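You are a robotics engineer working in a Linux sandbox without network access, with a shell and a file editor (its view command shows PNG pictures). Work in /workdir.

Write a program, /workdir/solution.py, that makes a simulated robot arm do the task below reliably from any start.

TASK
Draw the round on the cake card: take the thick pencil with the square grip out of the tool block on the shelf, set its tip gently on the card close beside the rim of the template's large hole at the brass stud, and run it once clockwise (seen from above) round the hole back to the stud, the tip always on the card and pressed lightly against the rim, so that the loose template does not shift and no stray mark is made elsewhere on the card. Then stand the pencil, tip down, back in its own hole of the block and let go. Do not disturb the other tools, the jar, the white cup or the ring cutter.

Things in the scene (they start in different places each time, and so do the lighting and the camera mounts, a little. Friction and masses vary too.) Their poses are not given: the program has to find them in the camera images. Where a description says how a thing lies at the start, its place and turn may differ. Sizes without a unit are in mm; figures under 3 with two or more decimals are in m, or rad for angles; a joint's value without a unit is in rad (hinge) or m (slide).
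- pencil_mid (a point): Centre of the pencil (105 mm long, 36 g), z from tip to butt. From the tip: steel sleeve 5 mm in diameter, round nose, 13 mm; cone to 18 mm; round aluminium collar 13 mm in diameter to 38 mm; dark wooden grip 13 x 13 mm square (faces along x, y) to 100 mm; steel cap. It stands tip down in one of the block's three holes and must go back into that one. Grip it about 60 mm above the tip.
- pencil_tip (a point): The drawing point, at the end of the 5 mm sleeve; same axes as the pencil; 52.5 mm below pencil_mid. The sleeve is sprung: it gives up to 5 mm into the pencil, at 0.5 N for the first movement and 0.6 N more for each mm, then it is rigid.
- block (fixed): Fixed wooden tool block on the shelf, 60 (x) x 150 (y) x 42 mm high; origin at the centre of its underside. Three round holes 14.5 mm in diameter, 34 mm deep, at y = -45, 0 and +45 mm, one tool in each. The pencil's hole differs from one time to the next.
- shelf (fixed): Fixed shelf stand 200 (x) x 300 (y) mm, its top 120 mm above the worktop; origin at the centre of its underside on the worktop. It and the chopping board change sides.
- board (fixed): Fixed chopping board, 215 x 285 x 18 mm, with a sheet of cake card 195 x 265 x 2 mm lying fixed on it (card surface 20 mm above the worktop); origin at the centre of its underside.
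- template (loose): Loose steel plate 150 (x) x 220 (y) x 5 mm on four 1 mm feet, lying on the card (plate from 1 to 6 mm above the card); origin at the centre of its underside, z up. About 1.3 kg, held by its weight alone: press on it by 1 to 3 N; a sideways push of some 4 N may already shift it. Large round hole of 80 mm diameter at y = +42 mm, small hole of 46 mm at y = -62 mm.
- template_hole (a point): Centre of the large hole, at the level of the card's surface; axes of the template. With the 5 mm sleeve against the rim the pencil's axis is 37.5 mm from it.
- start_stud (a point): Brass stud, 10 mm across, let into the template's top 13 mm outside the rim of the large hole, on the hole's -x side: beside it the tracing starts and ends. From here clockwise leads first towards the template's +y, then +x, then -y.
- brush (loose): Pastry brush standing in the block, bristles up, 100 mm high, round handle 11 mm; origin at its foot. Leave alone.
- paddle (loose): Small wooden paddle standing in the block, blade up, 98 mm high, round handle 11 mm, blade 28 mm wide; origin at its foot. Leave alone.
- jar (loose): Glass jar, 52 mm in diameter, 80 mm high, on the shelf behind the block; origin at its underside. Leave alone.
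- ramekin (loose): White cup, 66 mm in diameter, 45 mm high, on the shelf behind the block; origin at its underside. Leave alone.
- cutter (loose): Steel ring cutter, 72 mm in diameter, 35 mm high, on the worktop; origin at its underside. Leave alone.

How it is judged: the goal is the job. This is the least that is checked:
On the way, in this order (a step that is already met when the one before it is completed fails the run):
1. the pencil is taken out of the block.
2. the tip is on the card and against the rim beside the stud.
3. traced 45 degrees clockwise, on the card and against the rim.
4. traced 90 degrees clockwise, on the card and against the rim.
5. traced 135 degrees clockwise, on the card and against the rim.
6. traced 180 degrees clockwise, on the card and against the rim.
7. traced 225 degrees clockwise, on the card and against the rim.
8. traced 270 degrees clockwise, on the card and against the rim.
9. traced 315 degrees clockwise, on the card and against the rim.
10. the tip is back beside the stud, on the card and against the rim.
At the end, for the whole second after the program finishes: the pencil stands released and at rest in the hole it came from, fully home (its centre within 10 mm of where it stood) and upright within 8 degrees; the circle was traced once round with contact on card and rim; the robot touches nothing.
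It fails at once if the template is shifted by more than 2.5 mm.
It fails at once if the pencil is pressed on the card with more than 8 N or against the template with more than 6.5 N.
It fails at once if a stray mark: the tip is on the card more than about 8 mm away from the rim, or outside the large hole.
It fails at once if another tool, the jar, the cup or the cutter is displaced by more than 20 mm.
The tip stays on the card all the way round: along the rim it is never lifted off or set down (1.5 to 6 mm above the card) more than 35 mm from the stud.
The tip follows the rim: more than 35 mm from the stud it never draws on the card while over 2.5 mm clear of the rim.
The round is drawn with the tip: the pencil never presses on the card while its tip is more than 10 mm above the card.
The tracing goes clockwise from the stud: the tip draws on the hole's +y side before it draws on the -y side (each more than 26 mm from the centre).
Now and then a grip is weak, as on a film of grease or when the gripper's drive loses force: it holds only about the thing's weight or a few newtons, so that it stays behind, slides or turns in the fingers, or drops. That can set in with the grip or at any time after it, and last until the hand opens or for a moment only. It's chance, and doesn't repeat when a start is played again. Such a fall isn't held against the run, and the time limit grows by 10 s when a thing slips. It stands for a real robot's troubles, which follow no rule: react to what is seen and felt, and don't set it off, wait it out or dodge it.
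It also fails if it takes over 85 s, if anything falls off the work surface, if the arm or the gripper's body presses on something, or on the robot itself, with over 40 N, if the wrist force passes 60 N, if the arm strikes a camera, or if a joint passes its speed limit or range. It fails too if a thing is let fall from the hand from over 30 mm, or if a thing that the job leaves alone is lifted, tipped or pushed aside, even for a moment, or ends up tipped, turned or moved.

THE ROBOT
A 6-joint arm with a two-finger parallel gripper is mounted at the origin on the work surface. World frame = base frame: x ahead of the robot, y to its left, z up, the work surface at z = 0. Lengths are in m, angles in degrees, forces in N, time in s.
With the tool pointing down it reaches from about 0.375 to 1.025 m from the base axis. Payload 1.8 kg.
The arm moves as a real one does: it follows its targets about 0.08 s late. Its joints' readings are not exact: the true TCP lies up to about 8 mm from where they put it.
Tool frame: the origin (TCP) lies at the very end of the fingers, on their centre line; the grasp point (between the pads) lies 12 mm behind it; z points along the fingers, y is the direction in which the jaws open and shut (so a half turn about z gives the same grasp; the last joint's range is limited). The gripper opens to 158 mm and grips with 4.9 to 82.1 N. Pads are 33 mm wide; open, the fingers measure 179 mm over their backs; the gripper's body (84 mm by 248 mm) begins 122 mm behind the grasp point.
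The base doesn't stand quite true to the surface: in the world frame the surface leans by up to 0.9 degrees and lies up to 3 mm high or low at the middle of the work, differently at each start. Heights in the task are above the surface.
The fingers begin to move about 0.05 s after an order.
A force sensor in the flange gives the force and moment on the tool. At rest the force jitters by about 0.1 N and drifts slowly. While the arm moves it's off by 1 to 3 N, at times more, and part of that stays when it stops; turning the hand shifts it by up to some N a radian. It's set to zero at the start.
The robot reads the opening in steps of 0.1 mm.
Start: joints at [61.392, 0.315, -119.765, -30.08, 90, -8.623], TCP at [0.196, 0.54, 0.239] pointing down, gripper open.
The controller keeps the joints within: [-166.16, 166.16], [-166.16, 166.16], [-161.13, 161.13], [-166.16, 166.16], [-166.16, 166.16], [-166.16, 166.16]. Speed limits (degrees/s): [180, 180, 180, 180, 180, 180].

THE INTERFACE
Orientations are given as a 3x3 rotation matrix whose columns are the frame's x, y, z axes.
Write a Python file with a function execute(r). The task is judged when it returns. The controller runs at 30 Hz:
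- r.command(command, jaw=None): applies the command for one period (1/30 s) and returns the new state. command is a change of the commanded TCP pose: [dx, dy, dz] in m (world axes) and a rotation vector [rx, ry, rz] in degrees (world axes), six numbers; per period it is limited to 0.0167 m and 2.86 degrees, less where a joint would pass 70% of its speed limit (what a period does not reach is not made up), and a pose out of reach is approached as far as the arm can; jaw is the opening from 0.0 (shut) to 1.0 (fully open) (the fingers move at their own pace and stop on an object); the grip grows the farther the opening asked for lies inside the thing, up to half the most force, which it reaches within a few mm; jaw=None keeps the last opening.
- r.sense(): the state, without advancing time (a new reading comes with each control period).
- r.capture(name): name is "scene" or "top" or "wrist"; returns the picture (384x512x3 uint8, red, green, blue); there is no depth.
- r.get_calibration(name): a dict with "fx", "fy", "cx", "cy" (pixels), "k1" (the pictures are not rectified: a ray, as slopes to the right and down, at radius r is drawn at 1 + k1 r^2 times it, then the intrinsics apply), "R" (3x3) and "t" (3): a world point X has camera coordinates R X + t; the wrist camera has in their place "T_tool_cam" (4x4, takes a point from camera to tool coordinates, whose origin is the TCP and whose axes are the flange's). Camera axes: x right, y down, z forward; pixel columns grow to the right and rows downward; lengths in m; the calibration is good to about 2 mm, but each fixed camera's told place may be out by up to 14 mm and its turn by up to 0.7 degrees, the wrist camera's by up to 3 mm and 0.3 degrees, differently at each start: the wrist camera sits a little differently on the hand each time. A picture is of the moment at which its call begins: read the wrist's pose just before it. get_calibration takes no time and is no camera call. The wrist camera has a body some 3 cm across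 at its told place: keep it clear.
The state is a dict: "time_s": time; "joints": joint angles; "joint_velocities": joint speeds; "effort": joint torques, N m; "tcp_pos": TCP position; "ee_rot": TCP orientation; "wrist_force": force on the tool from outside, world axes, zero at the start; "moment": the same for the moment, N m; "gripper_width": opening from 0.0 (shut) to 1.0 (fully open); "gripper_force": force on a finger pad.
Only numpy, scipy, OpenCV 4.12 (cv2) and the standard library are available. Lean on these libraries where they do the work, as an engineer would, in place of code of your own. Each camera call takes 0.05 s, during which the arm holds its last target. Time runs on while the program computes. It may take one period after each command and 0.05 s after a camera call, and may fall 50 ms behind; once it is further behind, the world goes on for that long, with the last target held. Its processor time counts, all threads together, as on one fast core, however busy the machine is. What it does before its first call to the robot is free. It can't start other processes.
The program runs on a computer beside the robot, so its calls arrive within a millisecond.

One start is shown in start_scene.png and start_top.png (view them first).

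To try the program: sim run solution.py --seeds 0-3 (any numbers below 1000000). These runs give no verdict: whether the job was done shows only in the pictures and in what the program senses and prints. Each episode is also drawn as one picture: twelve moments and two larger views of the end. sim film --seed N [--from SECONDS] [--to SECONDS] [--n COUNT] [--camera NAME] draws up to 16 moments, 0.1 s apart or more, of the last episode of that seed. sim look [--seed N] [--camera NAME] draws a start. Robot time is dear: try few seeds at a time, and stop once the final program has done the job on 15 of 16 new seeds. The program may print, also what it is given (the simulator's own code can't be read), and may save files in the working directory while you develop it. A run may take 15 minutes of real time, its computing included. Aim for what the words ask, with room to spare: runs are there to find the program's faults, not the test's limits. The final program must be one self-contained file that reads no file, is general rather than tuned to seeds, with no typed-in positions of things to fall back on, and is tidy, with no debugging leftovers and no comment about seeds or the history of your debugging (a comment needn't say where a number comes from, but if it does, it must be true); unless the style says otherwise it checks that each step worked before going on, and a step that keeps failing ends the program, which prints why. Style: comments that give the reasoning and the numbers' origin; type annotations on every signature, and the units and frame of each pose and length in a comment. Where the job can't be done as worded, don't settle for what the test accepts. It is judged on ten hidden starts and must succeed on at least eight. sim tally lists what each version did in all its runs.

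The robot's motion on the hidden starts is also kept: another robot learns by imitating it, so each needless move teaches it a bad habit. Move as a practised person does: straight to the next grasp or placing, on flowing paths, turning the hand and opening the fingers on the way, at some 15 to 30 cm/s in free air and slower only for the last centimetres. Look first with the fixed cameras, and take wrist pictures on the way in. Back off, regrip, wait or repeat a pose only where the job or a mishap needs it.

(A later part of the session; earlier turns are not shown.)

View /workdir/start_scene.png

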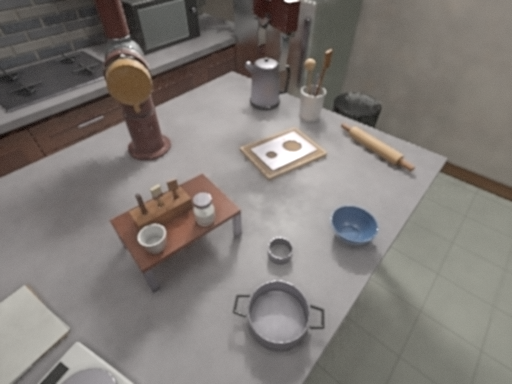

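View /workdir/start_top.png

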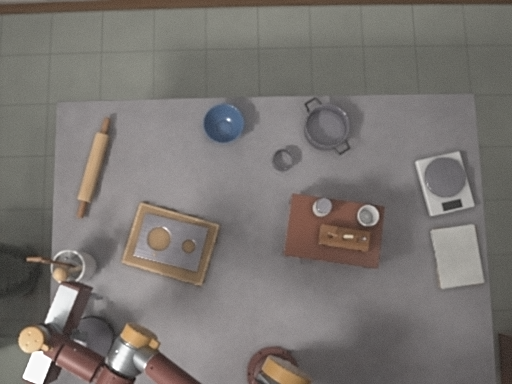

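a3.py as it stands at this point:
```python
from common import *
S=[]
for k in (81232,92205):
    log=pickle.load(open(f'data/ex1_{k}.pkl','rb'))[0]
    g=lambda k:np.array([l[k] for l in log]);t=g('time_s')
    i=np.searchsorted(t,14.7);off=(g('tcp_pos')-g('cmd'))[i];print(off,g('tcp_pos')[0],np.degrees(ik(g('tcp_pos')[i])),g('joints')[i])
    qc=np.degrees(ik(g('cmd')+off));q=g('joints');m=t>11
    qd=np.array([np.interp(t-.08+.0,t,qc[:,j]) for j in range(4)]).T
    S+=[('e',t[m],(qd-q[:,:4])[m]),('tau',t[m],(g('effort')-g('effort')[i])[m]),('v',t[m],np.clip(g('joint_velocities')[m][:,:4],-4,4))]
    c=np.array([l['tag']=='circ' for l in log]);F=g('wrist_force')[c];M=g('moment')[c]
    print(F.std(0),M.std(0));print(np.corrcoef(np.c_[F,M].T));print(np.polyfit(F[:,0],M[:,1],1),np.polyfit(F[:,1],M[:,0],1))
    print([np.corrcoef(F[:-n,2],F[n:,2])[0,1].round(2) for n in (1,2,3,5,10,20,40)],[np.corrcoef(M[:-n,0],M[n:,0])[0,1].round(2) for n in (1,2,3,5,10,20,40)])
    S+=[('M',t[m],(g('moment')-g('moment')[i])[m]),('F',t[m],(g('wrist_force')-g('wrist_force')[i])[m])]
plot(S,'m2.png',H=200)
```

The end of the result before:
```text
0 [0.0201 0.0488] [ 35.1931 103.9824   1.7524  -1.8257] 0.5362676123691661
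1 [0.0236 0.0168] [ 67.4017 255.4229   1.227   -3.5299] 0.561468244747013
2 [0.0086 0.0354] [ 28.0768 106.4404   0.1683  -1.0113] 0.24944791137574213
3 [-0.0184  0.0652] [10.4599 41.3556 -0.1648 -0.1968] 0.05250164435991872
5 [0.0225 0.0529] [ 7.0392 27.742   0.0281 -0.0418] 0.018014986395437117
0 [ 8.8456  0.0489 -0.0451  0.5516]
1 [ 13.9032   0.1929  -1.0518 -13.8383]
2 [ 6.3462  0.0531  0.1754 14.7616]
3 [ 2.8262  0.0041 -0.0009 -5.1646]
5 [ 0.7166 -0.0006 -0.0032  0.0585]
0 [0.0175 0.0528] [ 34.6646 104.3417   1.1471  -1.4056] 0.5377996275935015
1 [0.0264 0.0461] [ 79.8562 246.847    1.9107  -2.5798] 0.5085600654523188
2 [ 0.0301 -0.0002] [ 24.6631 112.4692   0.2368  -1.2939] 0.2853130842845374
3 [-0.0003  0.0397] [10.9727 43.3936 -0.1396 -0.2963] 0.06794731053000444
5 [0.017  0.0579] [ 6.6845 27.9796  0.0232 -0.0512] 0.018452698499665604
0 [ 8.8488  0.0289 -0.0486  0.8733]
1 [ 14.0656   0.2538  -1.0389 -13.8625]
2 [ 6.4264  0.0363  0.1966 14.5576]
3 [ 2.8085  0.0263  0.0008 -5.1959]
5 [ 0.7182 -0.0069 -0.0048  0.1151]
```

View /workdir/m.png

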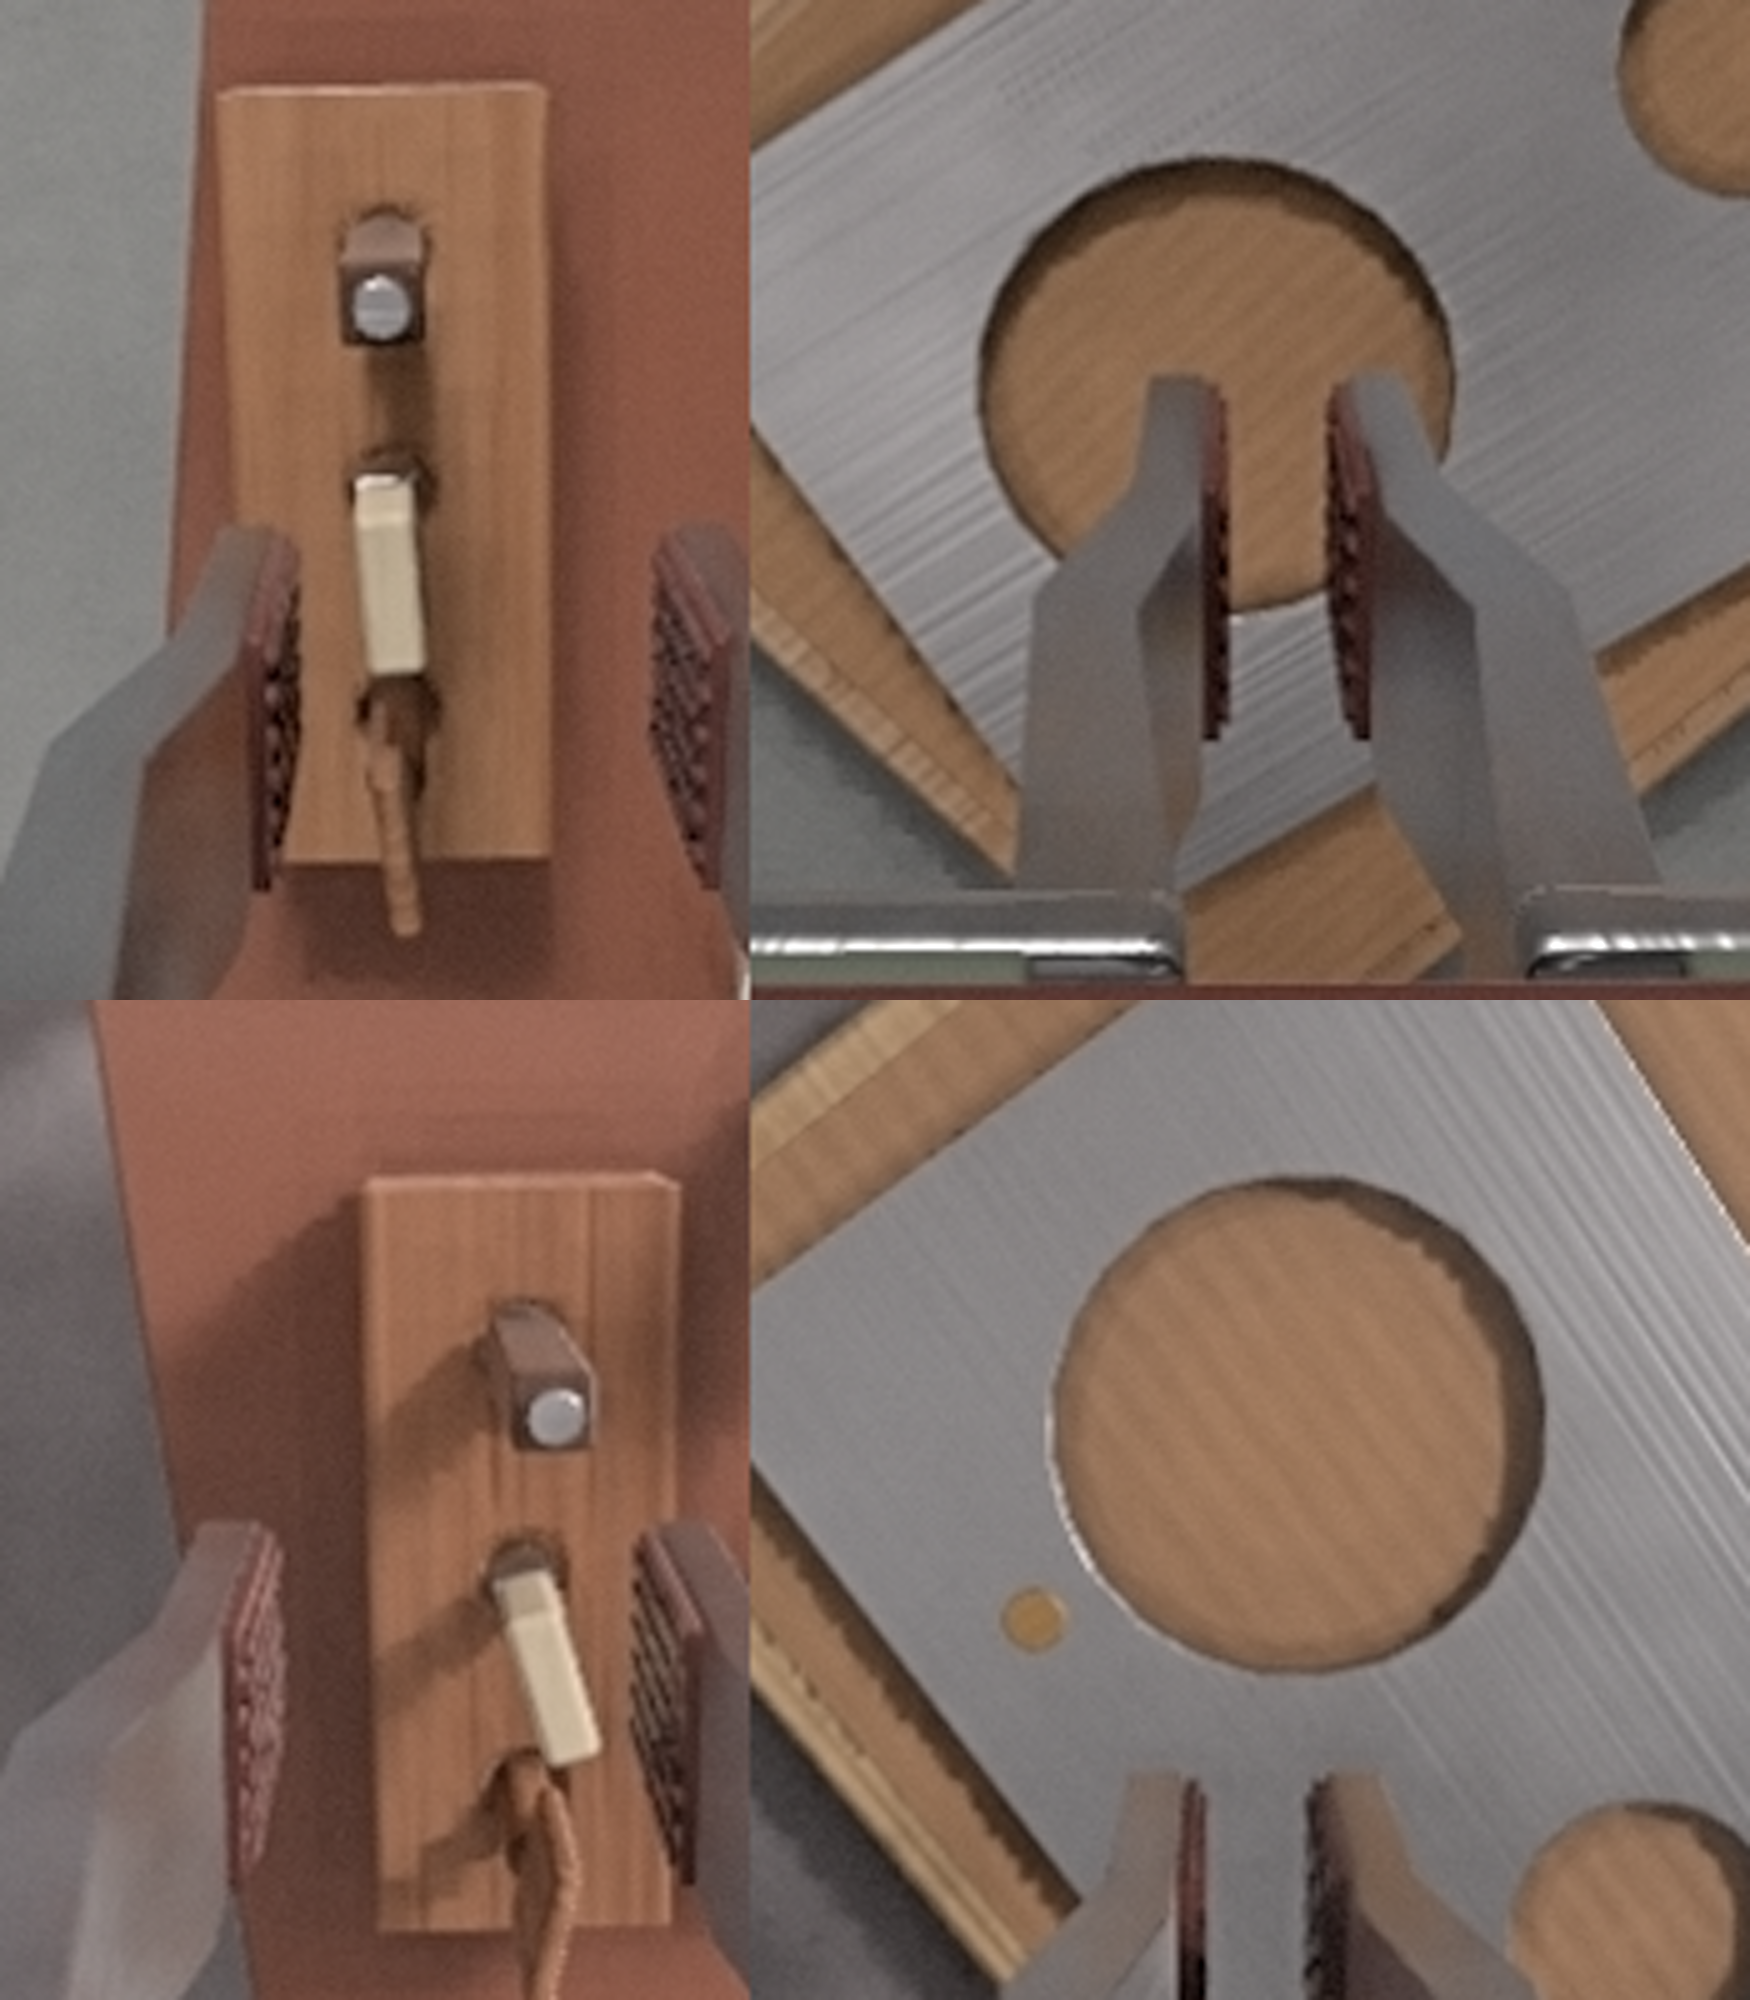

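```bash
cd /workdir; mkdir -p src; cat > src/10_head.py <<'E'
"""Take the pencil from its block, trace the template's large hole with it, and put it back.

Units are m, rad, s and N unless a comment says otherwise. "World" is the base frame as the
joint readings give it; "tool" is the TCP frame (z along the fingers, y across the jaws).
"""
from __future__ import annotations

from collections import deque
from dataclasses import dataclass, replace
from typing import Any, Callable

import cv2
import numpy as np
from scipy.optimize import least_squares
from scipy.spatial.transform import Rotation

Array = np.ndarray
cv2.setNumThreads(1)  # all threads count towards the computing time

DT = 1 / 30
UP = np.array([0.0, 0.0, 1.0])

# Sizes from the task description, m. Heights named _Z are above the worktop.
BLOCK_HALF = np.array([0.030, 0.075])
BLOCK_HEIGHT = 0.042
BLOCK_TOP_Z = 0.120 + BLOCK_HEIGHT
HOLE_DEPTH = 0.034
HOLE_YS = (-0.045, 0.0, 0.045)  # block frame
PENCIL_LENGTH = 0.105
CARD_Z = 0.020
PLATE_TOP = 0.006  # above the card
PLATE_THICKNESS = 0.005
PLATE_HALF = np.array([0.075, 0.110])
LARGE_HOLE_Y, LARGE_HOLE_R = 0.042, 0.040  # template frame
SMALL_HOLE_Y, SMALL_HOLE_R = -0.062, 0.023  # template frame
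TRACE_R = 0.0375  # pencil axis from the hole's centre, sleeve against the rim
JAW_SPAN = 0.158
TIP_BELOW_TCP = 0.060 - 0.012  # gripped 60 mm above the tip; the TCP leads the pads by 12 mm


class Failure(Exception):
    """A step that cannot be completed; the message says why."""


def unit(angle: float) -> Array:
    """Horizontal unit vector at an angle (rad) from the x axis."""
    return np.array([np.cos(angle), np.sin(angle), 0.0])


def wrap(angle: float) -> float:
    """The same angle in -pi..pi."""
    return (angle + np.pi) % (2 * np.pi) - np.pi


def hand_down(yaw: float) -> Array:
    """Tool orientation in the world, fingers down, jaws opening along the heading `yaw`."""
    return np.column_stack([np.cross(unit(yaw), -UP), unit(yaw), -UP])


E
cat > src/20_vision.py <<'E'
# ------------------------------------------------------------------------------------ vision

@dataclass(frozen=True)
class Pose:
    """Pose of a flat top face: centre in the world (m), heading and lean about its x, y (rad)."""
    pos: Array
    yaw: float
    lean: tuple[float, float] = (0.0, 0.0)

    @property
    def rot(self) -> Array:
        return Rotation.from_euler("xyz", [*self.lean, self.yaw]).as_matrix()

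    def world(self, local: Any) -> Array:
        """World position of points given in this frame, m."""
        return np.asarray(local) @ self.rot.T + self.pos


@dataclass(frozen=True)
class View:
    """A picture with its camera: world point X has camera coordinates rot X + shift (m)."""
    image: Array  # float RGB
    calib: dict
    rot: Array
    shift: Array
    hidden: Array | None = None  # 1 where the hand covers the picture

    @property
    def eye(self) -> Array:
        """Camera position in the world, m."""
        return -self.rot.T @ self.shift

    def project(self, points: Array) -> Array:
        """Pixels (column, row) of world points."""
        cam = points @ self.rot.T + self.shift
        slope = cam[..., :2] / cam[..., 2:]
        slope = slope * (1 + self.calib["k1"] * (slope ** 2).sum(-1, keepdims=True))
        return slope * [self.calib["fx"], self.calib["fy"]] + [self.calib["cx"], self.calib["cy"]]

    def sample(self, pixels: Array) -> tuple[Array, Array]:
        """Colours at a 2-D grid of pixels, and whether each one shows the scene."""
        pixels = pixels.astype(np.float32)
        colours = cv2.remap(self.image, pixels, None, cv2.INTER_LINEAR)
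        hidden = np.zeros(self.image.shape[:2], np.uint8) if self.hidden is None else self.hidden
        return colours, cv2.remap(hidden, pixels, None, cv2.INTER_NEAREST, borderValue=1) == 0

    def plan(self, pose: Pose, half: Any, cell: float) -> tuple[Array, Array, Array]:
        """Metric map of the plane of `pose`: colours, visibility, each cell's local place (m)."""
        nx, ny = np.round(np.asarray(half) / cell).astype(int)
        x, y = np.meshgrid(np.arange(-nx, nx + 1) * cell, np.arange(-ny, ny + 1) * cell)
        local = np.dstack([x, y, np.zeros_like(x)])
        return *self.sample(self.project(pose.world(local))), local


def balanced(image: Array) -> Array:
    """Float picture with the light's tint removed; its near-grey pixels are the reference."""
    image = image.astype(np.float32)
    pixels = image[::8, ::8].reshape(-1, 3)
    tint = np.median(pixels[np.ptp(pixels, axis=1) < 0.2 * pixels.max(axis=1)], axis=0)
    return cv2.transform(image, np.diag(tint.mean() / tint))


def warmth(rgb: Array) -> Array:
    """Near 0 on steel and worktop, 0.3 to 0.5 on wood, card and shelf, in light or shade."""
    return (rgb[..., 0] - rgb[..., 2]) / (rgb[..., 0] + 10)


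def yellowness(rgb: Array) -> Array:
    """About 0.11 on the block, 0.06 on the red shelf, 0 on the worktop."""
    return (rgb[..., 1] - rgb[..., 2]) / (rgb.sum(-1) + 10)


def hue(rgb: Array) -> Array:
    """0 for red to 1 for yellow: about 0.25 on the shelf, 0.45 on the block, 0.55 on the card."""
    return (rgb[..., 1] - rgb[..., 2]) / np.maximum(rgb[..., 0] - rgb[..., 2], 8)


def wrist_view(image: Array, calib: dict, state: dict) -> View:
    """Wrist picture placed in the world by the arm's state, with the hand masked out."""
    hand = np.eye(4)
    hand[:3, :3], hand[:3, 3] = state["ee_rot"], state["tcp_pos"]
    to_cam = np.linalg.inv(hand @ calib["T_tool_cam"])
    view = View(balanced(image), calib, to_cam[:3, :3], to_cam[:3, 3])
    # Outlines in the tool frame (m), sized from wrist pictures with some 5 mm to spare.
    gap = state["gripper_width"] * JAW_SPAN / 2
    inner = gap - 0.008 if gap > 0.012 else 0.0  # nearly shut: the pencil fills the gap
    sections = ((0.004, 0.022, 0.018), (-0.050, 0.022, 0.026), (-0.125, 0.024, 0.028))
    parts = [[(x, side * y, z) for z, width, back in sections for x in (-width, width)
              for y in (inner, gap + back)] for side in (-1, 1)]
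    parts.append([(x, y, -0.128) for x in (0.011, -0.03) for y in np.linspace(-0.1, 0.1, 5)])
    if inner == 0.0:
        parts.append([(x, y, z) for x in (-0.012, 0.012) for y in (-0.012, 0.012)
                      for z in (0.0, TIP_BELOW_TCP)])
    hidden = np.zeros(image.shape[:2], np.uint8)
    for part in parts:
        pixels = view.project(np.array(part) @ hand[:3, :3].T + hand[:3, 3])
        cv2.fillConvexPoly(hidden, cv2.convexHull(pixels.astype(np.int32)), 1)
    return replace(view, hidden=hidden)


def table_map(top: View, height: float) -> tuple[Array, Array]:
    """2 mm map of the arm's reach at a height: colours and each cell's world position (m)."""
    plane = Pose(np.array([0.58, 0.0, height]), 0.0)
    colours, _, local = top.plan(plane, (0.36, 0.58), 0.002)
    return cv2.GaussianBlur(colours, (0, 0), 1.0), local + plane.pos


def spot_block(top: View) -> Pose:
    """Rough pose of the block's top: the best block-sized yellowish patch on the red shelf."""
    colours, places = table_map(top, BLOCK_TOP_Z)
    warm, hues = warmth(colours) > 0.25, hue(colours)
    patches, _ = cv2.findContours(np.uint8(warm & (hues < 0.38)), cv2.RETR_EXTERNAL,
                                  cv2.CHAIN_APPROX_SIMPLE)
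    if not patches:
        raise Failure("the top camera shows no shelf")
    outline = cv2.convexHull(max(patches, key=cv2.contourArea))
    shelf = warm & (cv2.fillConvexPoly(np.zeros(warm.shape, np.uint8), outline, 1) > 0)
    wood = np.float32(np.clip((hues - np.median(hues[shelf])) / 0.15, 0, 1) * shelf)
    x, y, w, h = cv2.boundingRect(outline)
    wood, places = wood[y:y + h, x:x + w], places[y:y + h, x:x + w]
    found = []
    for degrees in range(-90, 90, 3):
        corners = cv2.boxPoints(((42, 42), tuple(BLOCK_HALF * 1000), degrees))  # in 2 mm cells
        kernel = cv2.fillConvexPoly(np.zeros((85, 85), np.float32), np.int32(corners * 16), 1,
                                    shift=4)
        cover = cv2.filter2D(wood, -1, kernel / kernel.sum(), borderType=cv2.BORDER_CONSTANT)
        _, score, _, (col, row) = cv2.minMaxLoc(cover)
        found.append((score, Pose(places[row, col], np.radians(degrees))))
    score, pose = max(found, key=lambda item: item[0])
    if score < 0.3:
        raise Failure("the top camera shows no block on the shelf")
    return pose


def spot_template(top: View) -> Pose:
    """Rough pose of the template's top, from the two discs of card seen through its holes."""
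    colours, places = table_map(top, CARD_Z + PLATE_TOP)
    card = np.uint8((warmth(colours) > 0.17) & (hue(colours) > 0.4))
    _, _, stats, centres = cv2.connectedComponentsWithStats(card)
    discs = [(np.sqrt(area / np.pi) * 0.002, places[round(row), round(col)])
             for area, (col, row) in zip(stats[1:, cv2.CC_STAT_AREA], centres[1:]) if area > 60]
    pitch = LARGE_HOLE_Y - SMALL_HOLE_Y
    pairs = [(abs(ra - LARGE_HOLE_R) + abs(rb - SMALL_HOLE_R)
              + abs(np.linalg.norm(a - b) - pitch), a, b) for ra, a in discs for rb, b in discs]
    misfit, large, small = min(pairs, key=lambda pair: pair[0], default=(np.inf, None, None))
    if misfit > 0.03:
        raise Failure("the top camera shows no template")
    y_axis = (large - small) / np.linalg.norm(large - small)
    return Pose(large - LARGE_HOLE_Y * y_axis, np.arctan2(-y_axis[0], y_axis[1]))


@dataclass(frozen=True)
class Shape:
    """A slab to be fitted to a wrist picture; lengths in m, in the frame of its top face."""
    name: str
    half: Array
    thickness: float
    holes: tuple[tuple[float, float], ...]  # (y, radius) of each through hole
    feature: Callable[[Array], Array]  # colour measure that is higher on the slab than beside it
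    contrast: float  # least step of that measure which counts as the slab's edge

    def covers(self, local: Array) -> Array:
        inside = (np.abs(local[..., :2]) <= self.half).all(-1)
        for y, radius in self.holes:
            inside &= np.hypot(local[..., 0], local[..., 1] - y) > radius
        return inside

    def outline(self) -> tuple[Array, Array]:
        """Points on the top face's edges (corners left out), with their outward normals."""
        points, normals = [], []
        for axis in (0, 1):
            along = np.arange(-self.half[1 - axis] + 0.006, self.half[1 - axis] - 0.005, 0.004)
            for normal in (np.eye(3)[axis], -np.eye(3)[axis]):
                points += [normal * self.half[axis] + np.eye(3)[1 - axis] * s for s in along]
                normals += [normal] * len(along)
        for y, radius in self.holes:
            for angle in np.arange(0, 2 * np.pi, 0.003 / radius):
                points.append(np.array([0, y, 0]) + radius * unit(angle))
                normals.append(-unit(angle))
        return np.array(points), np.array(normals)


BLOCK = Shape("block", BLOCK_HALF, BLOCK_HEIGHT, (), yellowness, 0.015)
TEMPLATE = Shape("template", PLATE_HALF, PLATE_THICKNESS,
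                 ((LARGE_HOLE_Y, LARGE_HOLE_R), (SMALL_HOLE_Y, SMALL_HOLE_R)),
                 lambda rgb: -warmth(rgb), 0.10)


def search(view: View, shape: Shape, guess: Pose) -> Pose:
    """Slide the shape over the picture by up to 50 mm, more than the top camera can be out."""
    cell, reach, border = 0.002, 25, 6  # the last two in cells
    colours, seen, local = view.plan(guess, shape.half + (reach + border) * cell, cell)
    feature = shape.feature(colours)
    feature = np.float32((feature - feature[seen].mean()) * seen)
    model = np.float32(shape.covers(local[reach:-reach, reach:-reach]))
    score = cv2.matchTemplate(feature, model - cv2.blur(model, (11, 11)), cv2.TM_CCORR)
    col, row = cv2.minMaxLoc(score)[3]
    return replace(guess, pos=guess.world([(col - reach) * cell, (row - reach) * cell, 0]))


def fit(view: View, shape: Shape, pose: Pose) -> Pose:
    """Refine a pose to the shape's colour edges, looking in ever narrower bands about them."""
    top, normals = shape.outline()
    for band in (9, 4, 3):  # pixels to each side
        # Where a side wall faces the camera, the colour changes at that wall's foot.
        facing = ((view.eye - pose.world(top)) * (normals @ pose.rot.T)).sum(1) > 0
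        points = top - np.outer(facing, UP) * shape.thickness
        pixels = view.project(pose.world(points))
        along = view.project(pose.world(points + 1e-3 * np.cross(UP, normals))) - pixels
        across = along[:, ::-1] * [-1, 1] / np.linalg.norm(along, axis=1, keepdims=True)
        steps = np.arange(-band - 1.5, band + 1.6, 0.5)
        colours, seen = view.sample(pixels[:, None] + steps[:, None] * across[:, None])
        profile = cv2.blur(shape.feature(colours), (3, 1))
        drop = profile[:, :-6] - profile[:, 6:]
        peak = drop[:, 1:-1].argmax(1) + 1
        before, at, after = (drop[np.arange(len(peak)), peak + k] for k in (-1, 0, 1))
        good = seen.all(1) & (at > shape.contrast) & (at >= before) & (at >= after)
        if good.sum() < 0.25 * len(top):
            raise Failure(f"the wrist camera shows too little of the {shape.name}")
        offset = steps[peak + 3] + 0.25 * (after - before) / (2 * at - before - after + 1e-9)
        edges = (pixels + offset[:, None] * across)[good]
        points, across = points[good], across[good]

        def misfit(x: Array) -> Array:
            """Edge errors in pixels; x[6] is the colour edge's common bleed, in pixels."""
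            trial = view.project(Pose(x[:3], x[3], tuple(x[4:6])).world(points))
            errors = ((trial - edges) * across).sum(1) + x[6]
            return np.r_[errors, x[4:6] / 0.015, x[6]]  # the surface leans 0.015 rad at most

        result = least_squares(misfit, [*pose.pos, pose.yaw, *pose.lean, 0.0], loss="soft_l1",
                               f_scale=0.4, x_scale=[1e-3] * 3 + [1e-2] * 3 + [1], max_nfev=8)
        pose = Pose(result.x[:3], result.x[3], tuple(result.x[4:6]))
    DBG.update(edges=edges, res=result.fun, bleed=result.x[6])  #DBG
    if np.median(np.abs(result.fun)) > 0.8:
        raise Failure(f"the {shape.name} does not match the wrist picture")
    return pose


E
cat > v1.py <<'E'
DBG={}
exec(open('src/10_head.py').read()+open('src/20_vision.py').read())
import pickle,time
np.set_printoptions(precision=2,suppress=True,linewidth=170)
O=[]
for sd,k in enumerate((81232,92205)):
    d=pickle.load(open(f'data/start_{sd}.pkl','rb'));c=d['top_cal']
    t0=time.process_time();top=View(balanced(d['top']),c,c['R'],c['t']);b=spot_block(top);T=spot_template(top);print(b,T,time.process_time()-t0)
    log,pics,cal,*_=pickle.load(open(f'data/ex1_{k}.pkl','rb'))
    for n,(tag,s,im) in enumerate(pics):
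        t0=time.process_time();v=wrist_view(im,cal,s);sh,g=(BLOCK,b) if n<6 else (TEMPLATE,T)
        try: p=fit(v,sh,search(v,sh,g))
        except Failure as e: print(tag,e);continue
        print(tag,s['tcp_pos']*1000,(p.world([0,.042*(n>=6),0]))*1000,np.degrees([p.yaw,*p.lean]),'bleed %.2f res %.2f n %d t %.3f'%(DBG['bleed'],np.median(abs(DBG['res'])),len(DBG['res']),time.process_time()-t0))
        if n in(2,5,9):
            o=im[...,::-1].copy();o[v.hidden>0]//=2;o=cv2.resize(o,None,fx=1.8,fy=1.8)
            for e in DBG['edges']:cv2.circle(o,tuple(np.int32((e+.5)*1.8)),1,(0,255,0),-1)
            O.append(o)
cv2.imwrite('m.png',np.vstack([np.hstack([O[i],O[i+3]]) for i in range(3)]))
E
python3 v1.py
```

View /workdir/m.png

```text
Pose(pos=array([0.48, 0.2 , 0.16]), yaw=np.float64(0.05235987755982989), lean=(0.0, 0.0)) Pose(pos=array([ 0.51, -0.31,  0.03]), yaw=np.float64(2.164146472951615), lean=(0.0, 0.0)) 0.5491188740000001
toblock_mv [476.73 220.68 369.74] [460.78 246.87 162.91] [1.09 0.01 0.03] bleed 1.80 res 0.38 n 47 t 0.025
toblock_mv [477.53 207.82 363.21] [461.59 245.45 175.75] [1.42 0.08 0.06] bleed 0.74 res 0.53 n 39 t 0.019
b36 [477.   203.84 361.37] [460.39 244.26 162.63] [3.01 0.01 0.08] bleed 1.63 res 0.66 n 44 t 0.019
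dn_mv [477.39 203.98 344.93] [461.6  245.24 164.92] [2.3  0.01 0.09] bleed 1.57 res 0.57 n 46 t 0.021
b30 [477.42 203.96 302.04] [459.19 246.1  163.58] [1.94 0.11 0.08] bleed 0.45 res 0.75 n 45 t 0.020
b255 [477.17 203.86 256.28] [458.43 245.37 163.53] [-2.12 -0.17  0.14] bleed 1.71 res 0.14 n 36 t 0.018
totemp_mv [ 472.66 -305.08  233.13] [ 467.6  -337.47   22.88] [125.77   0.02  -1.02] bleed 0.07 res 0.14 n 206 t 0.026
totemp_mv [ 474.36 -329.72  181.93] [ 467.44 -337.06   22.8 ] [125.75   0.19  -0.76] bleed 0.10 res 0.15 n 226 t 0.024
t16 [ 475.84 -331.18  161.7 ] [ 467.52 -336.97   22.77] [125.76   0.14  -0.86] bleed 0.11 res 0.16 n 224 t 0.025
t075 [ 475.59 -330.86   75.86] [ 467.85 -336.51   22.67] [125.76   0.02  -0.95] bleed 0.07 res 0.17 n 212 t 0.025
c [ 513.21 -330.81   76.13] [ 467.84 -337.34   23.57] [125.73  -0.14  -1.14] bleed -0.22 res 0.22 n 228 t 0.026
circ [ 512.21 -340.21   76.22] [ 467.75 -337.32   23.57] [125.74  -0.06  -1.14] bleed -0.21 res 0.22 n 236 t 0.025
circ [ 507.28 -351.06   76.22] [ 467.62 -337.23   23.36] [125.75  -0.04  -1.13] bleed -0.16 res 0.22 n 239 t 0.025
circ [ 500.82 -360.29   76.23] [ 467.51 -337.11   23.34] [125.73   0.01  -1.2 ] bleed -0.15 res 0.25 n 239 t 0.024
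circ [ 490.27 -365.16   75.96] [ 467.51 -336.82   23.4 ] [125.73   0.22  -1.15] bleed -0.14 res 0.26 n 235 t 0.024
circ [ 479.66 -368.24   76.25] [ 467.53 -336.56   23.47] [125.74   0.36  -1.16] bleed -0.13 res 0.24 n 234 t 0.024
circ [ 468.52 -367.78   76.28] [ 467.56 -336.29   23.47] [125.72   0.47  -1.12] bleed -0.08 res 0.27 n 232 t 0.024
circ [ 457.99 -364.06   76.29] [ 467.7  -335.96   23.87] [125.72   0.75  -1.03] bleed -0.09 res 0.29 n 231 t 0.023
circ [ 449.02 -357.38   76.27] [ 467.72 -335.72   23.71] [125.71   0.72  -0.94] bleed -0.06 res 0.31 n 232 t 0.024
circ [ 441.62 -349.38   76.28] [ 467.76 -335.55   23.89] [125.73   0.75  -0.85] bleed -0.06 res 0.37 n 231 t 0.025
circ [ 438.71 -337.87   76.27] [ 467.81 -335.55   24.12] [125.73   0.67  -0.95] bleed -0.18 res 0.32 n 221 t 0.024
circ [ 438.41 -326.6    76.25] [ 467.86 -335.65   23.88] [125.76   0.43  -1.01] bleed -0.24 res 0.24 n 210 t 0.024
circ [ 441.34 -315.81   76.23] [ 467.9  -335.83   23.49] [125.78   0.06  -1.04] bleed -0.30 res 0.18 n 193 t 0.025
circ [ 447.16 -306.21   76.22] [ 468.13 -335.8    23.85] [125.73   0.2   -0.98] bleed -0.44 res 0.17 n 168 t 0.027
circ [ 456.28 -299.55   77.49] [ 468.26 -336.12   23.61] [125.77   0.04  -1.07] bleed -0.38 res 0.18 n 166 t 0.026
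circ [ 466.13 -294.71   76.23] [ 468.36 -336.33   23.52] [125.76  -0.02  -1.06] bleed -0.35 res 0.18 n 165 t 0.025
circ [ 477.19 -293.47   76.18] [ 468.42 -336.67   23.32] [125.78  -0.14  -1.12] bleed -0.26 res 0.15 n 165 t 0.026
circ [ 488.15 -295.58   76.17] [ 468.25 -336.87   23.4 ] [125.78  -0.4   -1.27] bleed -0.30 res 0.17 n 161 t 0.027
circ [ 498.   -300.84   76.15] [ 468.34 -337.09   22.99] [125.77  -0.18  -1.14] bleed -0.05 res 0.17 n 180 t 0.023
circ [ 506.45 -307.81   76.14] [ 468.15 -337.2    23.14] [125.75  -0.19  -1.03] bleed -0.07 res 0.19 n 199 t 0.023
circ [ 511.21 -318.44   76.16] [ 467.99 -337.33   23.3 ] [125.73  -0.21  -1.08] bleed -0.12 res 0.22 n 217 t 0.024
circ [ 513.09 -329.71   76.19] [ 467.87 -337.37   23.47] [125.72  -0.13  -1.13] bleed -0.19 res 0.22 n 227 t 0.024
Pose(pos=array([ 0.43, -0.3 ,  0.16]), yaw=np.float64(-0.2617993877991494), lean=(0.0, 0.0)) Pose(pos=array([0.6 , 0.35, 0.03]), yaw=np.float64(0.3339450718448942), lean=(0.0, 0.0)) 0.565153644
toblock_mv the wrist camera shows too little of the block
toblock_mv [ 429.58 -249.34  366.24] [ 435.55 -320.66  167.91] [-14.21   0.03  -0.  ] bleed 1.67 res 0.21 n 28 t 0.017
b36 [ 429.34 -295.78  364.12] [ 431.48 -324.51  165.87] [-13.73  -0.01   0.04] bleed -0.57 res 0.13 n 41 t 0.019
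dn_mv [ 430.31 -296.86  346.53] [ 431.64 -324.66  164.51] [-13.9   -0.     0.04] bleed -0.49 res 0.09 n 47 t 0.019
b30 [ 429.62 -296.62  304.75] [ 431.86 -324.62  162.53] [-13.82  -0.02   0.03] bleed -0.41 res 0.13 n 38 t 0.020
b255 [ 429.32 -296.19  259.06] [ 432.07 -323.63  164.27] [-13.94  -0.04   0.03] bleed -0.93 res 0.12 n 32 t 0.019
totemp_mv [554.6  280.15 231.39] [584.93 364.88  20.57] [20.26  0.25  1.05] bleed 0.17 res 0.19 n 281 t 0.026
totemp_mv [567.25 312.34 184.07] [585.61 364.72  20.84] [20.28  0.41  1.3 ] bleed 0.17 res 0.14 n 234 t 0.026
t16 [566.35 314.17 162.23] [585.61 364.79  20.99] [20.26  0.48  1.3 ] bleed 0.14 res 0.14 n 233 t 0.025
t075 [565.84 313.83  76.3 ] [585.53 365.26  21.35] [20.27  0.25  1.83] bleed -0.05 res 0.15 n 226 t 0.025
c [603.74 313.9   76.79] [585.34 364.71  21.15] [20.28  0.27  0.95] bleed -0.02 res 0.27 n 196 t 0.024
circ [601.65 303.8   75.75] [585.17 364.75  21.26] [20.28  0.17  1.09] bleed -0.11 res 0.27 n 209 t 0.024
circ [597.66 293.79  76.7 ] [584.92 364.99  21.13] [20.3  -0.03  1.32] bleed -0.13 res 0.25 n 208 t 0.024
circ [590.35 285.36  76.7 ] [584.63 365.03  20.92] [20.26  0.13  0.89] bleed -0.05 res 0.24 n 215 t 0.024
circ [580.86 279.45  76.71] [584.5  365.28  20.9 ] [20.26  0.07  0.96] bleed -0.13 res 0.19 n 223 t 0.026
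circ [570.42 275.85  76.72] [584.51 365.41  20.99] [20.25  0.07  1.13] bleed -0.15 res 0.22 n 229 t 0.025
circ [559.21 276.42  76.7 ] [584.59 365.54  21.07] [20.23  0.11  1.26] bleed -0.18 res 0.23 n 233 t 0.026
circ [548.34 280.83  76.69] [584.79 365.62  21.33] [20.23  0.22  1.53] bleed -0.20 res 0.25 n 239 t 0.026
circ [539.39 287.48  76.68] [585.03 365.72  21.53] [20.25  0.3   1.82] bleed -0.18 res 0.27 n 250 t 0.025
circ [532.75 296.49  76.65] [585.23 365.76  21.79] [20.27  0.38  2.01] bleed -0.18 res 0.28 n 254 t 0.025
circ [528.53 306.82  77.64] [585.44 365.84  22.11] [20.26  0.4   2.18] bleed -0.22 res 0.24 n 257 t 0.025
circ [528.9  318.31  76.75] [585.66 365.87  22.11] [20.25  0.4   2.07] bleed -0.22 res 0.25 n 255 t 0.025
circ [531.65 329.01  76.6 ] [585.83 365.79  22.25] [20.28  0.43  2.07] bleed -0.23 res 0.27 n 240 t 0.026
circ [537.63 338.44  76.58] [586.06 365.7   22.19] [20.27  0.39  2.17] bleed -0.15 res 0.22 n 221 t 0.025
circ [546.13 345.69  76.58] [586.17 365.57  21.83] [20.25  0.35  1.89] bleed -0.08 res 0.20 n 202 t 0.025
circ [556.08 350.61  76.58] [586.06 365.38  21.18] [20.24  0.45  0.99] bleed 0.03 res 0.16 n 182 t 0.025
circ [566.77 352.55  76.6 ] [586.02 365.16  21.1 ] [20.27  0.68  0.36] bleed 0.06 res 0.15 n 166 t 0.025
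circ [578.52 349.16  76.59] [585.97 364.98  21.04] [20.25  0.75  0.23] bleed 0.12 res 0.14 n 168 t 0.026
circ [588.36 343.95  76.61] [585.85 364.83  21.23] [20.26  0.81  0.12] bleed 0.10 res 0.13 n 169 t 0.025
circ [596.25 336.    76.64] [585.74 364.72  21.27] [20.26  0.76  0.27] bleed 0.07 res 0.20 n 174 t 0.025
circ [601.94 326.29  76.65] [585.55 364.59  21.49] [20.27  0.66  0.35] bleed 0.04 res 0.24 n 183 t 0.025
circ [602.55 314.78  75.39] [585.36 364.76  21.15] [20.28  0.19  1.08] bleed -0.03 res 0.27 n 193 t 0.025
```

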